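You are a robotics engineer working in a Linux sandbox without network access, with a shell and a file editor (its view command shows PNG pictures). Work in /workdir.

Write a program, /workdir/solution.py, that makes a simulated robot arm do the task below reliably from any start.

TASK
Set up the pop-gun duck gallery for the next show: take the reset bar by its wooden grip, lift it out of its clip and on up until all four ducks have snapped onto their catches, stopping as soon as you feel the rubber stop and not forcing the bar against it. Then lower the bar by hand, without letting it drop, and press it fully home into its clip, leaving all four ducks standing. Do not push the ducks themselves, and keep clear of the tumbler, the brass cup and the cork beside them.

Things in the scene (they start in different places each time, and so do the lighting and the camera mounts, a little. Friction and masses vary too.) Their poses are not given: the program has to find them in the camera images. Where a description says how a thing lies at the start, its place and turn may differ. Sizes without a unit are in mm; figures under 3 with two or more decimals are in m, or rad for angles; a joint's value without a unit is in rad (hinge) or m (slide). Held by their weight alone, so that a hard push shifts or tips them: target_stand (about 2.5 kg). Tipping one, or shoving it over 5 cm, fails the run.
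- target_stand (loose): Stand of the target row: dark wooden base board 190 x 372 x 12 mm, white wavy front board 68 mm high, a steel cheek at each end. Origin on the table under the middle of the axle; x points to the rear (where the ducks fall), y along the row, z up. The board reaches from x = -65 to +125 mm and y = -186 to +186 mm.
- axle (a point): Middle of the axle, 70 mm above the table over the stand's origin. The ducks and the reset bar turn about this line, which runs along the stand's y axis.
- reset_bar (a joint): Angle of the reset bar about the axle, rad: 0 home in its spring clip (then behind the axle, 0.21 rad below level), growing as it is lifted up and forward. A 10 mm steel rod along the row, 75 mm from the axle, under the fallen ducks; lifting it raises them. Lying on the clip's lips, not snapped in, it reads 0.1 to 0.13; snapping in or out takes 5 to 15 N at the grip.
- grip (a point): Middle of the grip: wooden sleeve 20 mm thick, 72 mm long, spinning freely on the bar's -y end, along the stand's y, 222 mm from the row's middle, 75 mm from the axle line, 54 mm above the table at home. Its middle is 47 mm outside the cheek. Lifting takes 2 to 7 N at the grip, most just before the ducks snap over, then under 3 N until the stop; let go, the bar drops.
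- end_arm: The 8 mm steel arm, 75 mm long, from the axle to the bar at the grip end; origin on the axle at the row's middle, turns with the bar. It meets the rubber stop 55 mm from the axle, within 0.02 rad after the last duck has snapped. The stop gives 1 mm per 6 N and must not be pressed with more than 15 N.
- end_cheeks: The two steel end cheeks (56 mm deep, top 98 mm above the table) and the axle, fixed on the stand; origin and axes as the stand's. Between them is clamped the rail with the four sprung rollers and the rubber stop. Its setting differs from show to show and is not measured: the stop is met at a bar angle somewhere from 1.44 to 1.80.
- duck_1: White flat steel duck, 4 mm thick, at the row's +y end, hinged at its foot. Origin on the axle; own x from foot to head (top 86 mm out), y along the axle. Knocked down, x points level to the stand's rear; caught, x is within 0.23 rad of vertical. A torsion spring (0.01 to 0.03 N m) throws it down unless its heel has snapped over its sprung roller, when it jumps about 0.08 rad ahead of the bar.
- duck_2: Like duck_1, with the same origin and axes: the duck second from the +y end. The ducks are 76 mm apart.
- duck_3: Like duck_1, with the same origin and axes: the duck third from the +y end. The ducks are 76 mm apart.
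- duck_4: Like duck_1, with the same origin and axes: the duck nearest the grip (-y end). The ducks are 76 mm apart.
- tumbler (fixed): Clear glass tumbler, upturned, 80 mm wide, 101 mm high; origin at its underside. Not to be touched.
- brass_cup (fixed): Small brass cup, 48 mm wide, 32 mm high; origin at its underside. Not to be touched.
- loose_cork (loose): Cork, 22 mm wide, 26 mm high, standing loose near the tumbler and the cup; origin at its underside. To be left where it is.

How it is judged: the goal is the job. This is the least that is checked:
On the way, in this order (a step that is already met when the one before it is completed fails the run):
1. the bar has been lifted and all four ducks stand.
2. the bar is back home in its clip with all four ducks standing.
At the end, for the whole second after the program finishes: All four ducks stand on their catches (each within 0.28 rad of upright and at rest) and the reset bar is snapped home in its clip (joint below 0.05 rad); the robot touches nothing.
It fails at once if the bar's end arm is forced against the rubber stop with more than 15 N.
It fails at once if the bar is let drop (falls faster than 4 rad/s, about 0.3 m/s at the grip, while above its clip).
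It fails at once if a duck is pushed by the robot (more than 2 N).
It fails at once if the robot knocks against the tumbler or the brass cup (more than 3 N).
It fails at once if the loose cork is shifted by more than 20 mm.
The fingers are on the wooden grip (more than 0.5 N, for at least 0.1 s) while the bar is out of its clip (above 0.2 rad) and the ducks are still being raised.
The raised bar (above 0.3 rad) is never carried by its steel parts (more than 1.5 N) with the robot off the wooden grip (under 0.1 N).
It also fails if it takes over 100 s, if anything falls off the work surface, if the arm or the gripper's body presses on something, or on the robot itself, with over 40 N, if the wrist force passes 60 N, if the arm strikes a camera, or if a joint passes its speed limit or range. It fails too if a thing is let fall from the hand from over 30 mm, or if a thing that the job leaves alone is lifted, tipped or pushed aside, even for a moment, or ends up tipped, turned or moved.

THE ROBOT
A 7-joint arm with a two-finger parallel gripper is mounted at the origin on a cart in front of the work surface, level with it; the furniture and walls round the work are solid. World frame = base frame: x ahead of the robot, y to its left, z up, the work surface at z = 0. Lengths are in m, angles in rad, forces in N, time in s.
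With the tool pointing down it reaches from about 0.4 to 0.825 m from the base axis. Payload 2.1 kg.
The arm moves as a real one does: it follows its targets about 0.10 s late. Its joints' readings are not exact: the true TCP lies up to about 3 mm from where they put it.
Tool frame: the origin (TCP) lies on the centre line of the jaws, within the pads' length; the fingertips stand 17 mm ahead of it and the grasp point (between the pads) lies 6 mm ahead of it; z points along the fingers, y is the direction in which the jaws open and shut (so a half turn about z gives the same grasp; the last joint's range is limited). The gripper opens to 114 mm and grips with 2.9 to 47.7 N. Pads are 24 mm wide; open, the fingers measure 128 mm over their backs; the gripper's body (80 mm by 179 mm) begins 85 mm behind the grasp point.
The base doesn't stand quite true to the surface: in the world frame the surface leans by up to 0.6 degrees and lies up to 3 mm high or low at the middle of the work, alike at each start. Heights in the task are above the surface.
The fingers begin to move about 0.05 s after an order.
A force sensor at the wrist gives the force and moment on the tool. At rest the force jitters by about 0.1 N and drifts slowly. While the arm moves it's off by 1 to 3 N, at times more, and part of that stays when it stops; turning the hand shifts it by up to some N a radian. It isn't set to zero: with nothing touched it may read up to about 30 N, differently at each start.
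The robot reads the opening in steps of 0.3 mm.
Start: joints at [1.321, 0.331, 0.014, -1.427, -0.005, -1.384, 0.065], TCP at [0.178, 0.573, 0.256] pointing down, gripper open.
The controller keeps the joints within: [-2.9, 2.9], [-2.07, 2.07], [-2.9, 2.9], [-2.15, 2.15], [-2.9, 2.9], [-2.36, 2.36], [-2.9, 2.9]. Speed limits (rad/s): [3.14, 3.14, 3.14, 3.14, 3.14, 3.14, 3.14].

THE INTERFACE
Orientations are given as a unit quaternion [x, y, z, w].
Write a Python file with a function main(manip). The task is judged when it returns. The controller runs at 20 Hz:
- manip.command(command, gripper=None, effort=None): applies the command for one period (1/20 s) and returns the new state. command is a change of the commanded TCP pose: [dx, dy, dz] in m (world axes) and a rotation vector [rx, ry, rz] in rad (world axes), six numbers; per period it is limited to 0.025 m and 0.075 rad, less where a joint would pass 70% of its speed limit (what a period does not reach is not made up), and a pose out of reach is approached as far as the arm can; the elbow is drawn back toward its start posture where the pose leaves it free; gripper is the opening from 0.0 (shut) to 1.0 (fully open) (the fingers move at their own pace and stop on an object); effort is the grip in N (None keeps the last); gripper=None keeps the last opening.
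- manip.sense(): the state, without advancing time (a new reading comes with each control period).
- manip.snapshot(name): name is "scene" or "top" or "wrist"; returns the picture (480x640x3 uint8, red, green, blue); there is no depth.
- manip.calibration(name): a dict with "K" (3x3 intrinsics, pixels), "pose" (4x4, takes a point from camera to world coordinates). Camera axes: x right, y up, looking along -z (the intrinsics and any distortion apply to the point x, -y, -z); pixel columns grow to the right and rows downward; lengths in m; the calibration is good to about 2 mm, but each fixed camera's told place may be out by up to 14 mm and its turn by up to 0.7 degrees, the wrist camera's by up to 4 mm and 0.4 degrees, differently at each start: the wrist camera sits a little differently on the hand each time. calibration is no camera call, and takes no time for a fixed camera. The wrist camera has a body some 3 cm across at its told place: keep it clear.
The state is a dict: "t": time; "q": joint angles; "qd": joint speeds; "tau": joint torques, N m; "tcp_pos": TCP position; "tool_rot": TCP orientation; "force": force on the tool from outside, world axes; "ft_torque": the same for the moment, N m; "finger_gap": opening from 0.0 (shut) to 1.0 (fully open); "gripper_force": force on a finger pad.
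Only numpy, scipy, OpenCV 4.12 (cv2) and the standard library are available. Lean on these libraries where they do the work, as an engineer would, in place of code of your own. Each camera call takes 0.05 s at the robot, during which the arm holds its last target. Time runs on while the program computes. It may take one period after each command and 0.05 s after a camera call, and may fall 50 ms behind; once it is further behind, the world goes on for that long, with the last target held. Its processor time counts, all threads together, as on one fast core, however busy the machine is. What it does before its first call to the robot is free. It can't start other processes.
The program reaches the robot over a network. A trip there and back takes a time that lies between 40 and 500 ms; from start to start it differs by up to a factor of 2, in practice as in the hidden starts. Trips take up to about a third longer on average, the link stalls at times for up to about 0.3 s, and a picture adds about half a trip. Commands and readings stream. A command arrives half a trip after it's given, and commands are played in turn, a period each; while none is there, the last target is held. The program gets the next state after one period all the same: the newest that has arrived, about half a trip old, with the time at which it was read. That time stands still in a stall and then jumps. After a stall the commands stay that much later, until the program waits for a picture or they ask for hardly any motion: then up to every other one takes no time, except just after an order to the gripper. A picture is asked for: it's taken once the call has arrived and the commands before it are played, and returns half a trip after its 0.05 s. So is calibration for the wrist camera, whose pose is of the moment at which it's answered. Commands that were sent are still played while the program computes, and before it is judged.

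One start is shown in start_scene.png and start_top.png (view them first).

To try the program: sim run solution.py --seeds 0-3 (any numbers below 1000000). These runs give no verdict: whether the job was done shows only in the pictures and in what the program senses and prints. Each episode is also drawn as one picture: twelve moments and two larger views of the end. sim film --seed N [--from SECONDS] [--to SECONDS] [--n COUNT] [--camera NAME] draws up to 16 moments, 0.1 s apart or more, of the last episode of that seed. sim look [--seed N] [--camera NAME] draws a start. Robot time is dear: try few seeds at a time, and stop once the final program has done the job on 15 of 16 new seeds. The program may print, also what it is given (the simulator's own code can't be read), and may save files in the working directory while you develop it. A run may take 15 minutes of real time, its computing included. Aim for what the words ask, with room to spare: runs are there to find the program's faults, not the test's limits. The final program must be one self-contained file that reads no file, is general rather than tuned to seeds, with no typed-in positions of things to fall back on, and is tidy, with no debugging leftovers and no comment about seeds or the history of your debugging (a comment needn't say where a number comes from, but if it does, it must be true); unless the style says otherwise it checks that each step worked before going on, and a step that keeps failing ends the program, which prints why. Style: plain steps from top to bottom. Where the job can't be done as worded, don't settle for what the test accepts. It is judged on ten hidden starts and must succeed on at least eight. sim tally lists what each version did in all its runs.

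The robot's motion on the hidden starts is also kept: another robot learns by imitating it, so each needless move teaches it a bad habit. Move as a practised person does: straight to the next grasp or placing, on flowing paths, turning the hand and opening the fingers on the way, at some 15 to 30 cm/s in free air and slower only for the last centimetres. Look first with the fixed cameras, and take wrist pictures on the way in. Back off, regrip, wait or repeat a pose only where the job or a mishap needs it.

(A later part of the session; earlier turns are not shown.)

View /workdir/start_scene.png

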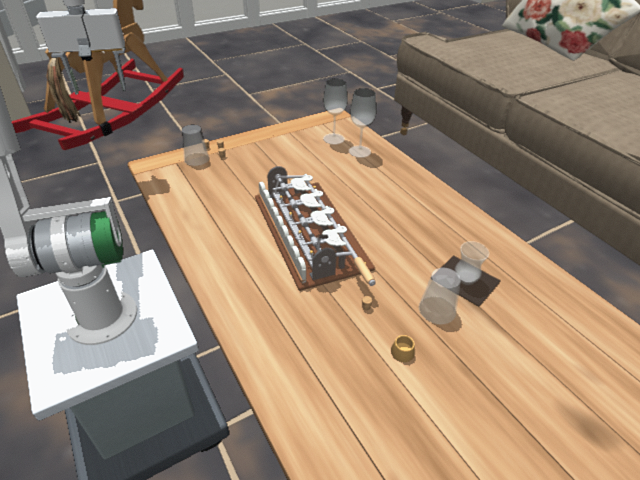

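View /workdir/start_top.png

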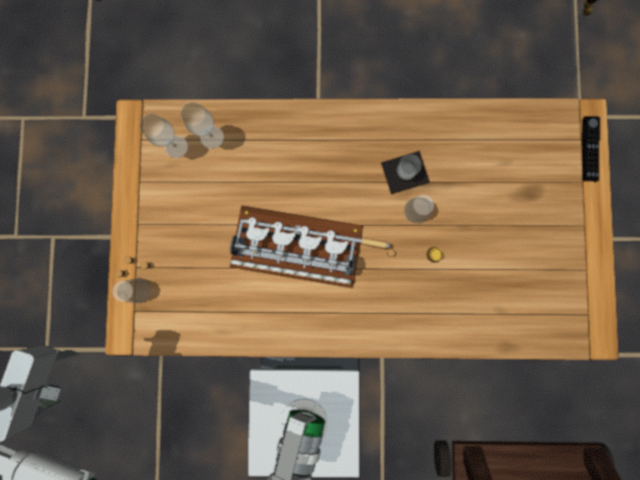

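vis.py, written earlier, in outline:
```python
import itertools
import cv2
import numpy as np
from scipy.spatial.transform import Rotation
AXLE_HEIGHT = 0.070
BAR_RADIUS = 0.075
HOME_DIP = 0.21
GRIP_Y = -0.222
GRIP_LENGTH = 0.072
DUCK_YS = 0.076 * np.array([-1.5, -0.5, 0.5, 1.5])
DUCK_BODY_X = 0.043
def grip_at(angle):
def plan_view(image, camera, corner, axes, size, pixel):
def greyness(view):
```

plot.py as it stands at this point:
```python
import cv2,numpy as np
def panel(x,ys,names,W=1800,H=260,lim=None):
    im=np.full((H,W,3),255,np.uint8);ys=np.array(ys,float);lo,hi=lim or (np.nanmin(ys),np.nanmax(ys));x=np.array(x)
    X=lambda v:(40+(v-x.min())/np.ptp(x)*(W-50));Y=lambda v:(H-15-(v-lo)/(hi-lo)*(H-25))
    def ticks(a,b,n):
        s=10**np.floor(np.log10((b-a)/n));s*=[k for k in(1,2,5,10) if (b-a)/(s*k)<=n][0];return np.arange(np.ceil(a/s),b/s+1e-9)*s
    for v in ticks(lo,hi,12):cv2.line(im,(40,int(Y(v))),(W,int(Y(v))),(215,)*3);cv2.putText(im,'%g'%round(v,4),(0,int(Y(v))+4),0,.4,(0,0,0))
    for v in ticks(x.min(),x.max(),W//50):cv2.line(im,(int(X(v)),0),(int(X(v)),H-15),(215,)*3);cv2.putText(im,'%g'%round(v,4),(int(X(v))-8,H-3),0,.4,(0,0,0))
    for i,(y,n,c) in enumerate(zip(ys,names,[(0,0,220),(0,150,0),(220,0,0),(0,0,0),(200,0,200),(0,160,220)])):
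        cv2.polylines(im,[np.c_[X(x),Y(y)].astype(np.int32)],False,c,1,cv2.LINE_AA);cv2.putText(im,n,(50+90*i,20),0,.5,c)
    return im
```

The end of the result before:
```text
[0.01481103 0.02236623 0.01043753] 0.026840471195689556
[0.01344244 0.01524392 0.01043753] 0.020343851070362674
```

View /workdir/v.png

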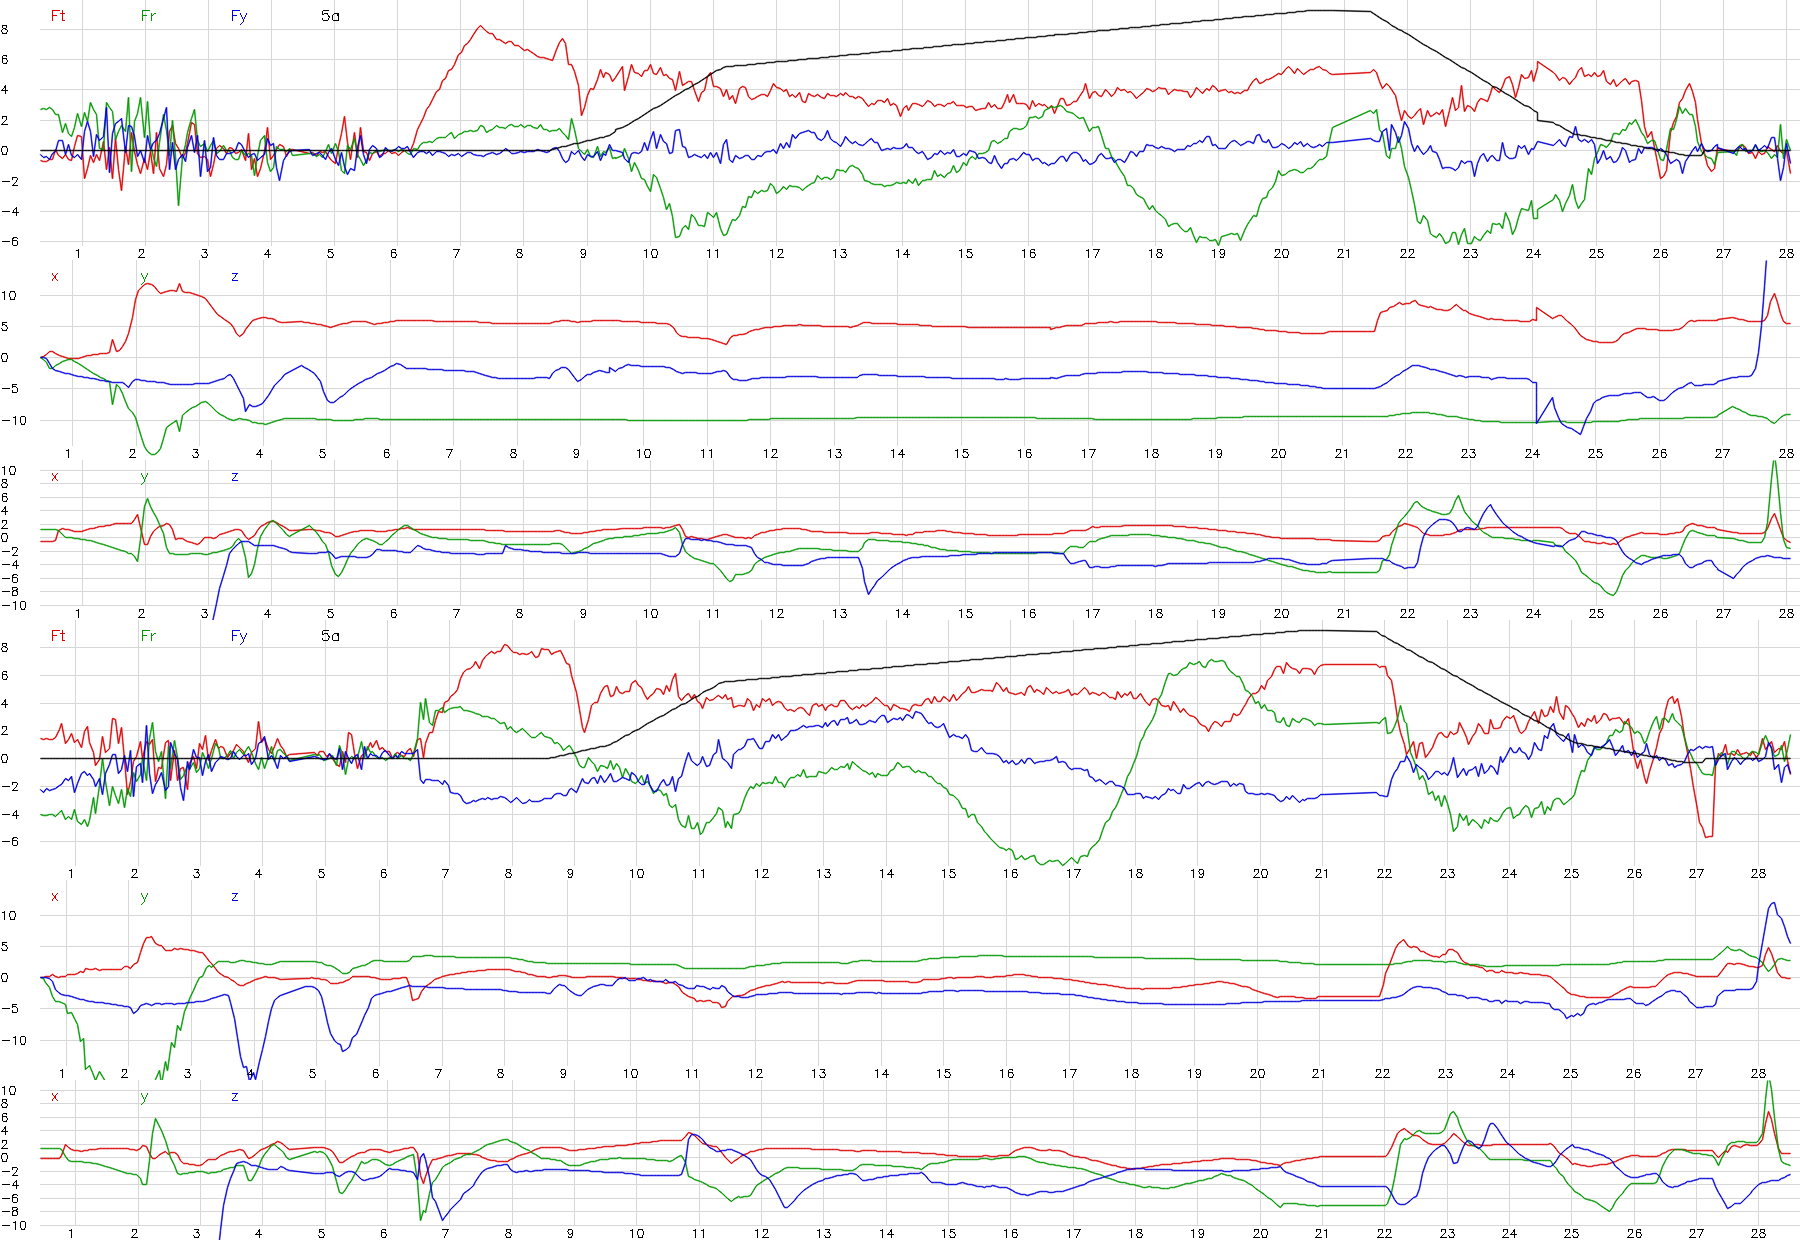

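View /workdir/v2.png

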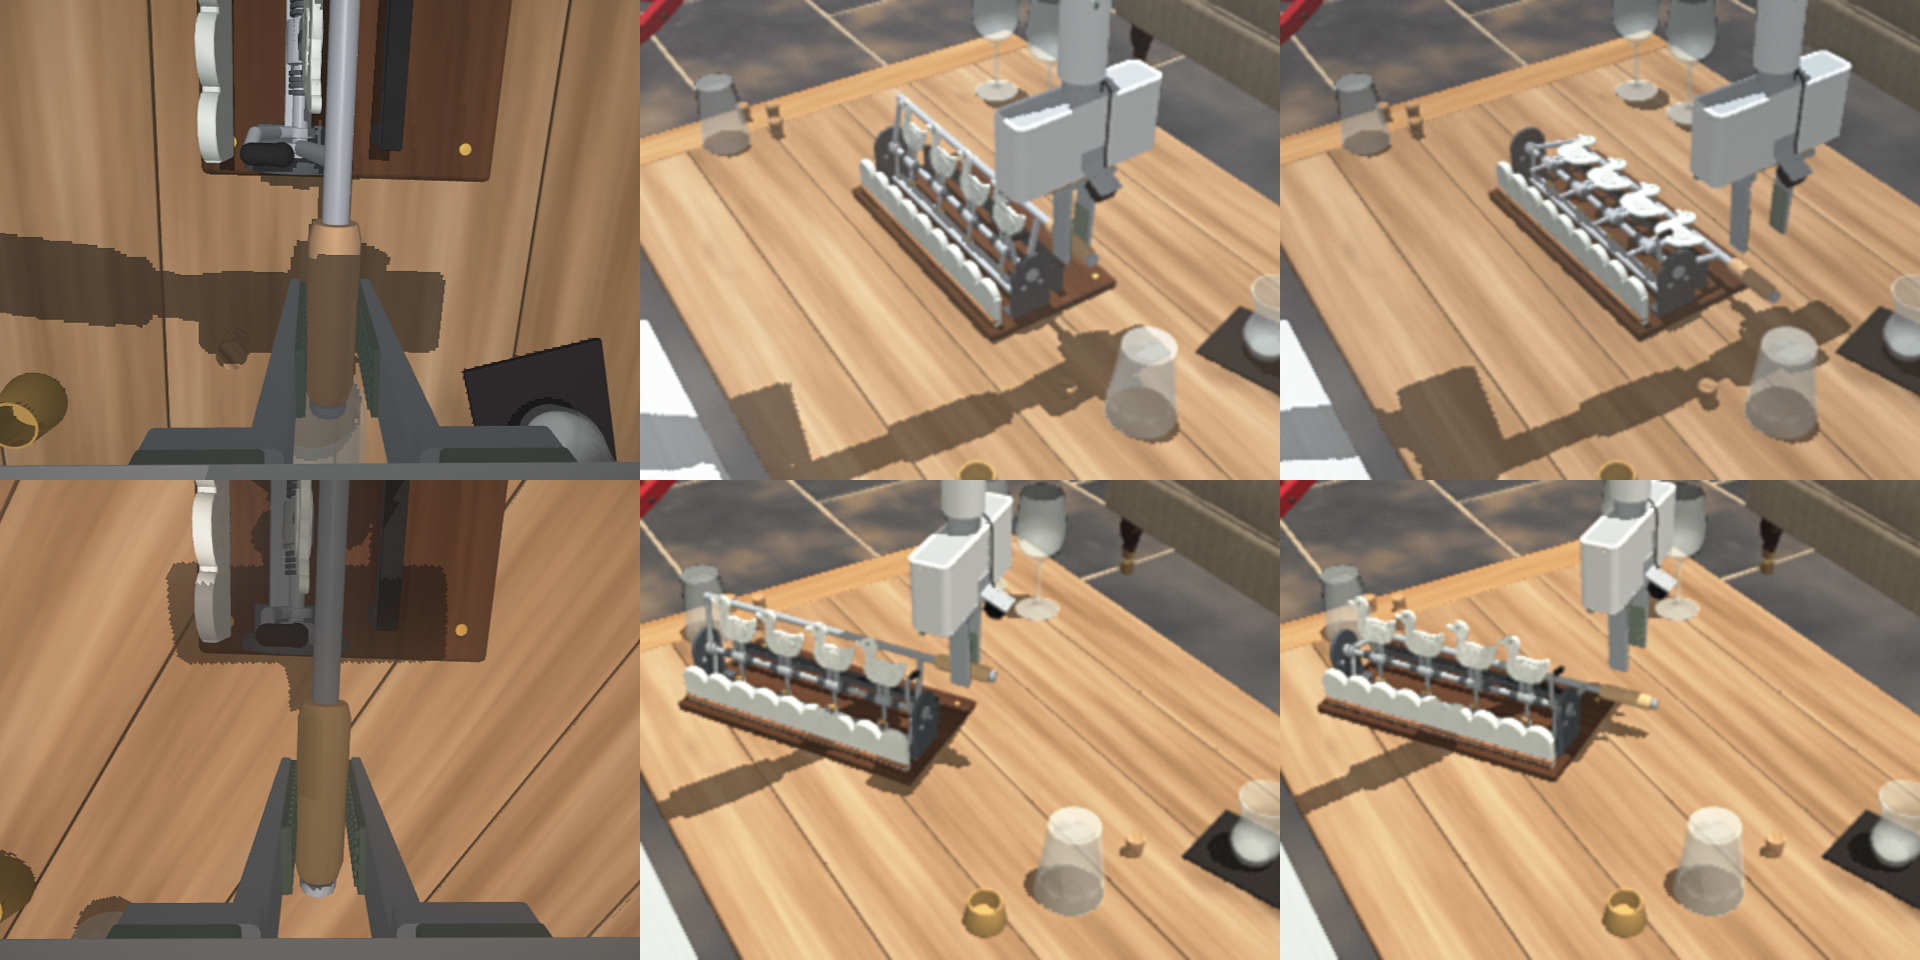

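```bash
cd /workdir; cat > t4.py <<'E'
from vis import *;from plot import *
import pickle,glob
P=[];I=[]
for f in sorted(glob.glob('data/q_*'))[::-1]:
    d=pickle.load(open(f,'rb'));S=Rotation.from_euler('z',d['o'][1]).inv();L=d['log'][100:];A=lambda k:np.array([s[k] for s in L])
    t=A('t');F=S.apply(A('force')-d['f0']);p=S.apply(A('tcp_pos')-d['g'])*1e3;M=S.apply(A('ft_torque')-A('ft_torque')[3:8].mean(0))
    print(p[12],p[40],p[-20],np.linalg.lstsq(F,M,rcond=None)[0].round(3))
    q=p-p[25]+[73.35,0,-15.6]
    P+=[panel(t,F.T,['H','Fy','D'],H=200),panel(t,M[:,2:].T,['Mz'],H=160),panel(t,[np.hypot(q[:,0],q[:,2])-75],['r'],H=160,lim=(-6,6))]
    for im,cal,s in d['w']:
        v=plan_view(im,cal,d['g']*[1,1,0]+S.inv().apply([-.16,0,.012]),S.inv(),(.24,.2),.0005);v[::40,::4]=(255,0,0);v[::4,::40]=(255,0,0);I.append(v)
cv2.imwrite('v.png',np.vstack(P));cv2.imwrite('v2.png',np.hstack(I)[...,::-1])
E
python3 t4.py
```

View /workdir/v.png

View /workdir/v2.png

```text
[-0.15090551  0.15634408  2.00826522] [0.16126985 0.08371445 3.9875791 ] [-7.71155225 -0.45129398  2.12072882] [[ 0.001 -0.197 -0.119]
 [ 0.128  0.001 -0.128]
 [ 0.003  0.005 -0.   ]]
[-0.02525968  0.11545941  2.15016702] [-0.66608904 -0.6008892   2.47456164] [-6.08472135 -1.79249827 -0.90394105] [[-0.    -0.191 -0.112]
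 [ 0.193  0.007  0.06 ]
 [ 0.006 -0.004 -0.002]]
```

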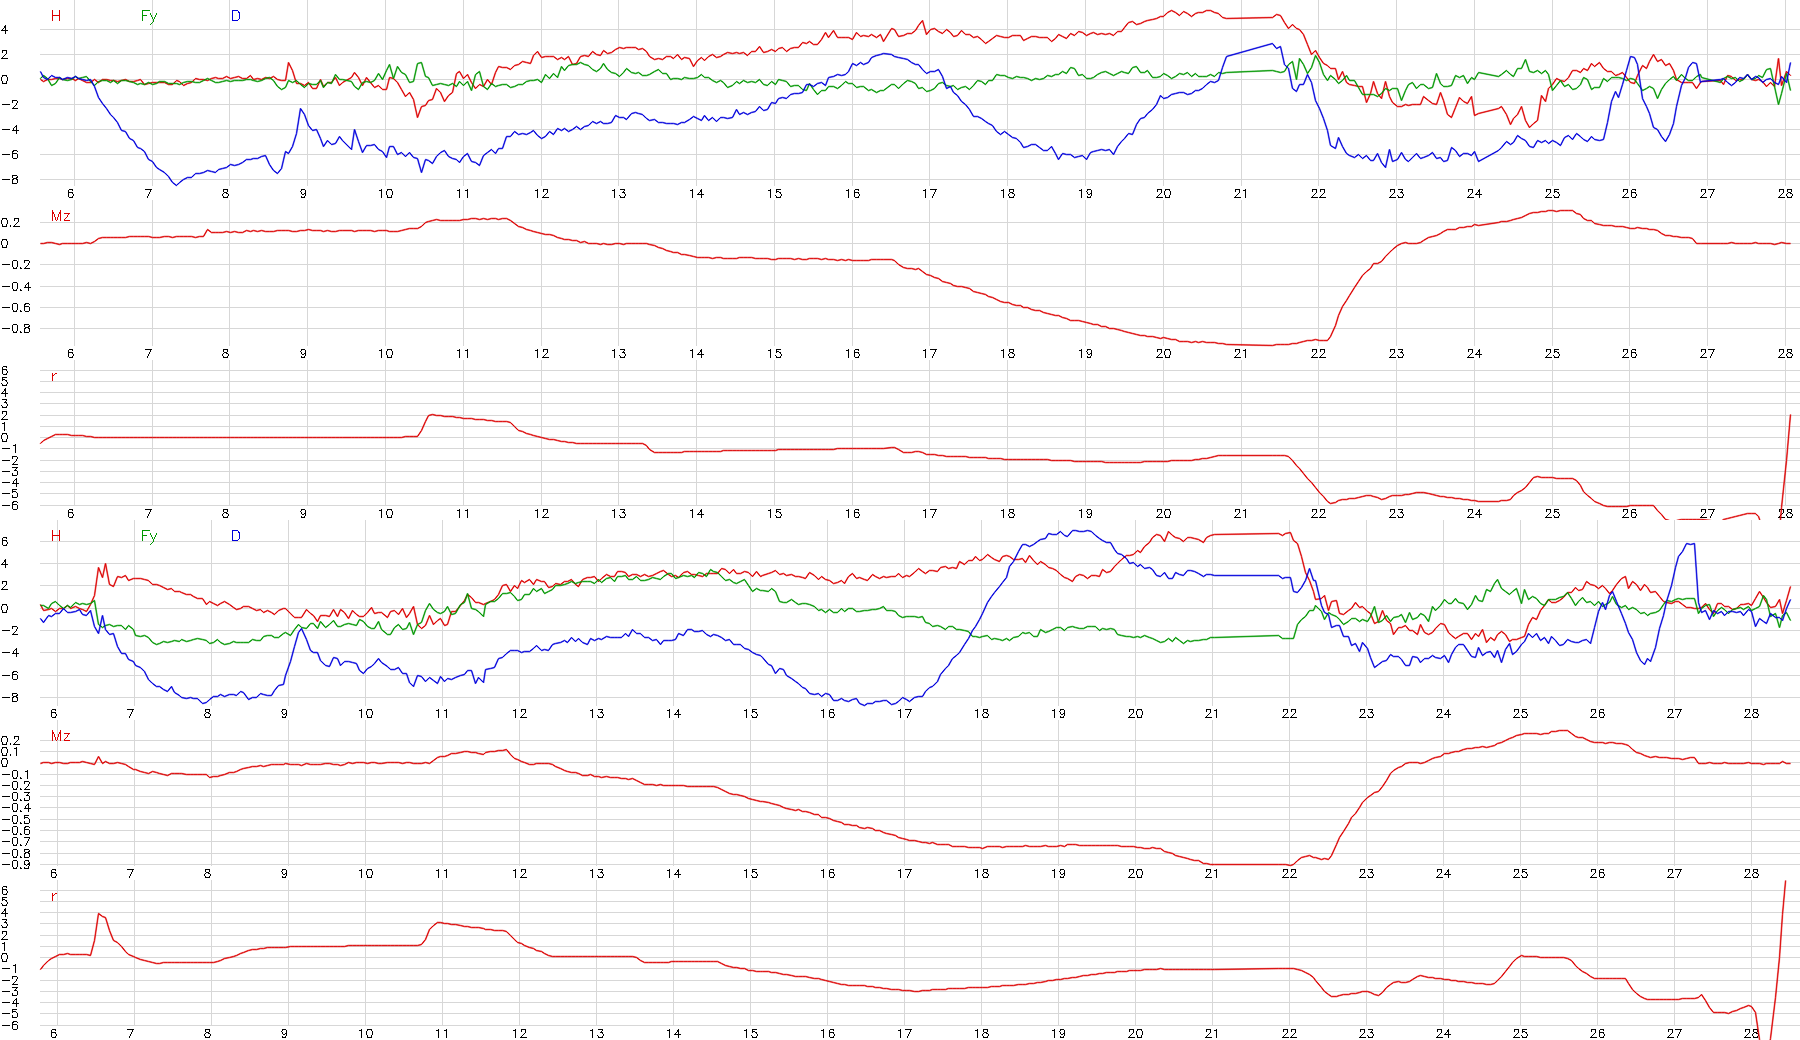

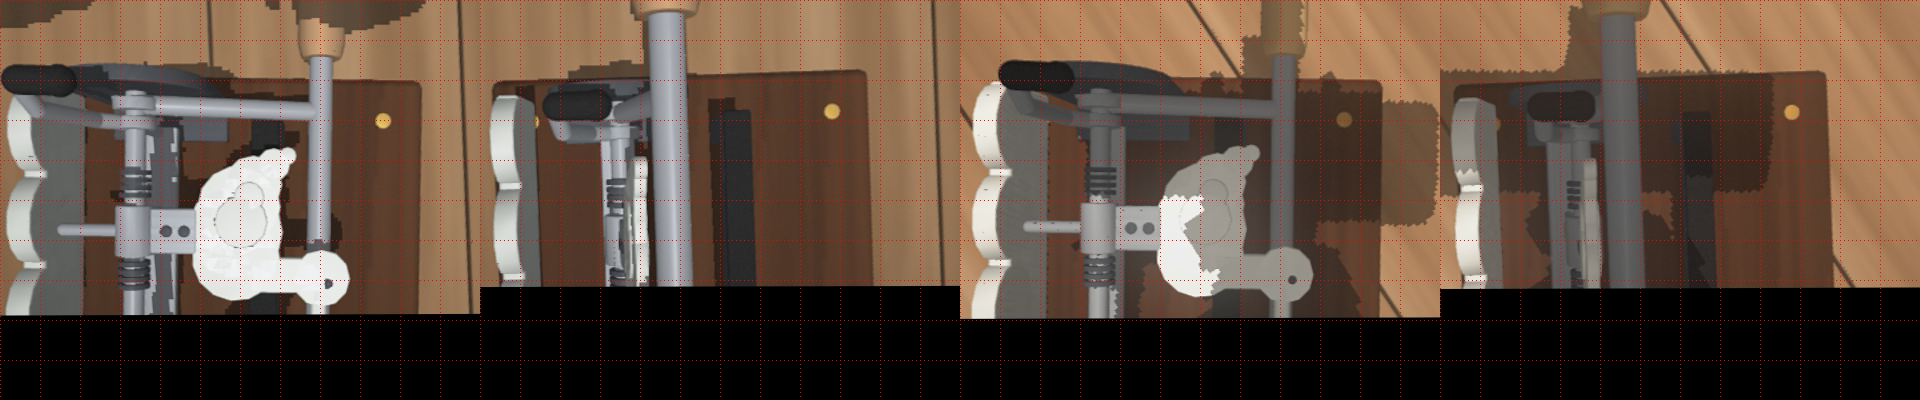

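```bash
cd /workdir; cat > fr.py <<'E'
import numpy as np
from scipy.optimize import linprog
C=np.array([[-.065,-.186],[.125,-.186],[-.065,.186],[.125,.186]]);an=np.arange(16)*np.pi/8;U=np.c_[np.cos(an),np.sin(an)]
def mu(F,M,th,W=28,cx=.015):
    "F,M: on the tool, M about the TCP"
    r=np.array([.075*np.cos(th),-.222,.07+.075*np.sin(th)]);f=-F+[0,0,-W];m=-M+np.cross(r,-F)+np.cross([cx,0,0],[0,0,-W])
    A=np.array([np.ones(4),C[:,1],-C[:,0]]);b=-np.array([f[2],m[0],m[1]]);N=np.linalg.pinv(A)@b
    if N.min()<0:
        k=np.arange(4)!=N.argmin();N=np.zeros(4);N[k]=np.linalg.solve(A[:,k],b)
    N=np.maximum(N,0)
    E=np.hstack([np.array([U[:,0],U[:,1],c[0]*U[:,1]-c[1]*U[:,0]]) for c in C]+[np.zeros((3,1))])
    return linprog(np.r_[np.zeros(64),1],np.c_[np.kron(np.eye(4),np.ones(16)),-N],np.zeros(4),E,-np.array([f[0],f[1],m[2]])).fun or np.nan
E
cat > t5.py <<'E'
from vis import *;from plot import *;from fr import mu
import pickle,glob
P=[]
for f in sorted(glob.glob('data/q_*'))[::-1]:
    d=pickle.load(open(f,'rb'));S=Rotation.from_euler('z',d['o'][1]).inv();L=d['log'][100:];A=lambda k:np.array([s[k] for s in L])
    t=A('t');F=S.apply(A('force')-d['f0']);M=S.apply(A('ft_torque')-A('ft_torque')[3:8].mean(0))-np.cross([0,0,-.195],F);th=A('a')-.21+M[:,2]*.2
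    P+=[panel(t,[[mu(*x,W=W) for x in zip(F,M,th)] for W in (24,28,33)],['24','28','33'],lim=(0,.5)),panel(t,M.T,'xyz',H=200)]
cv2.imwrite('v.png',np.vstack(P))
E
python3 t5.py
```

View /workdir/v.png

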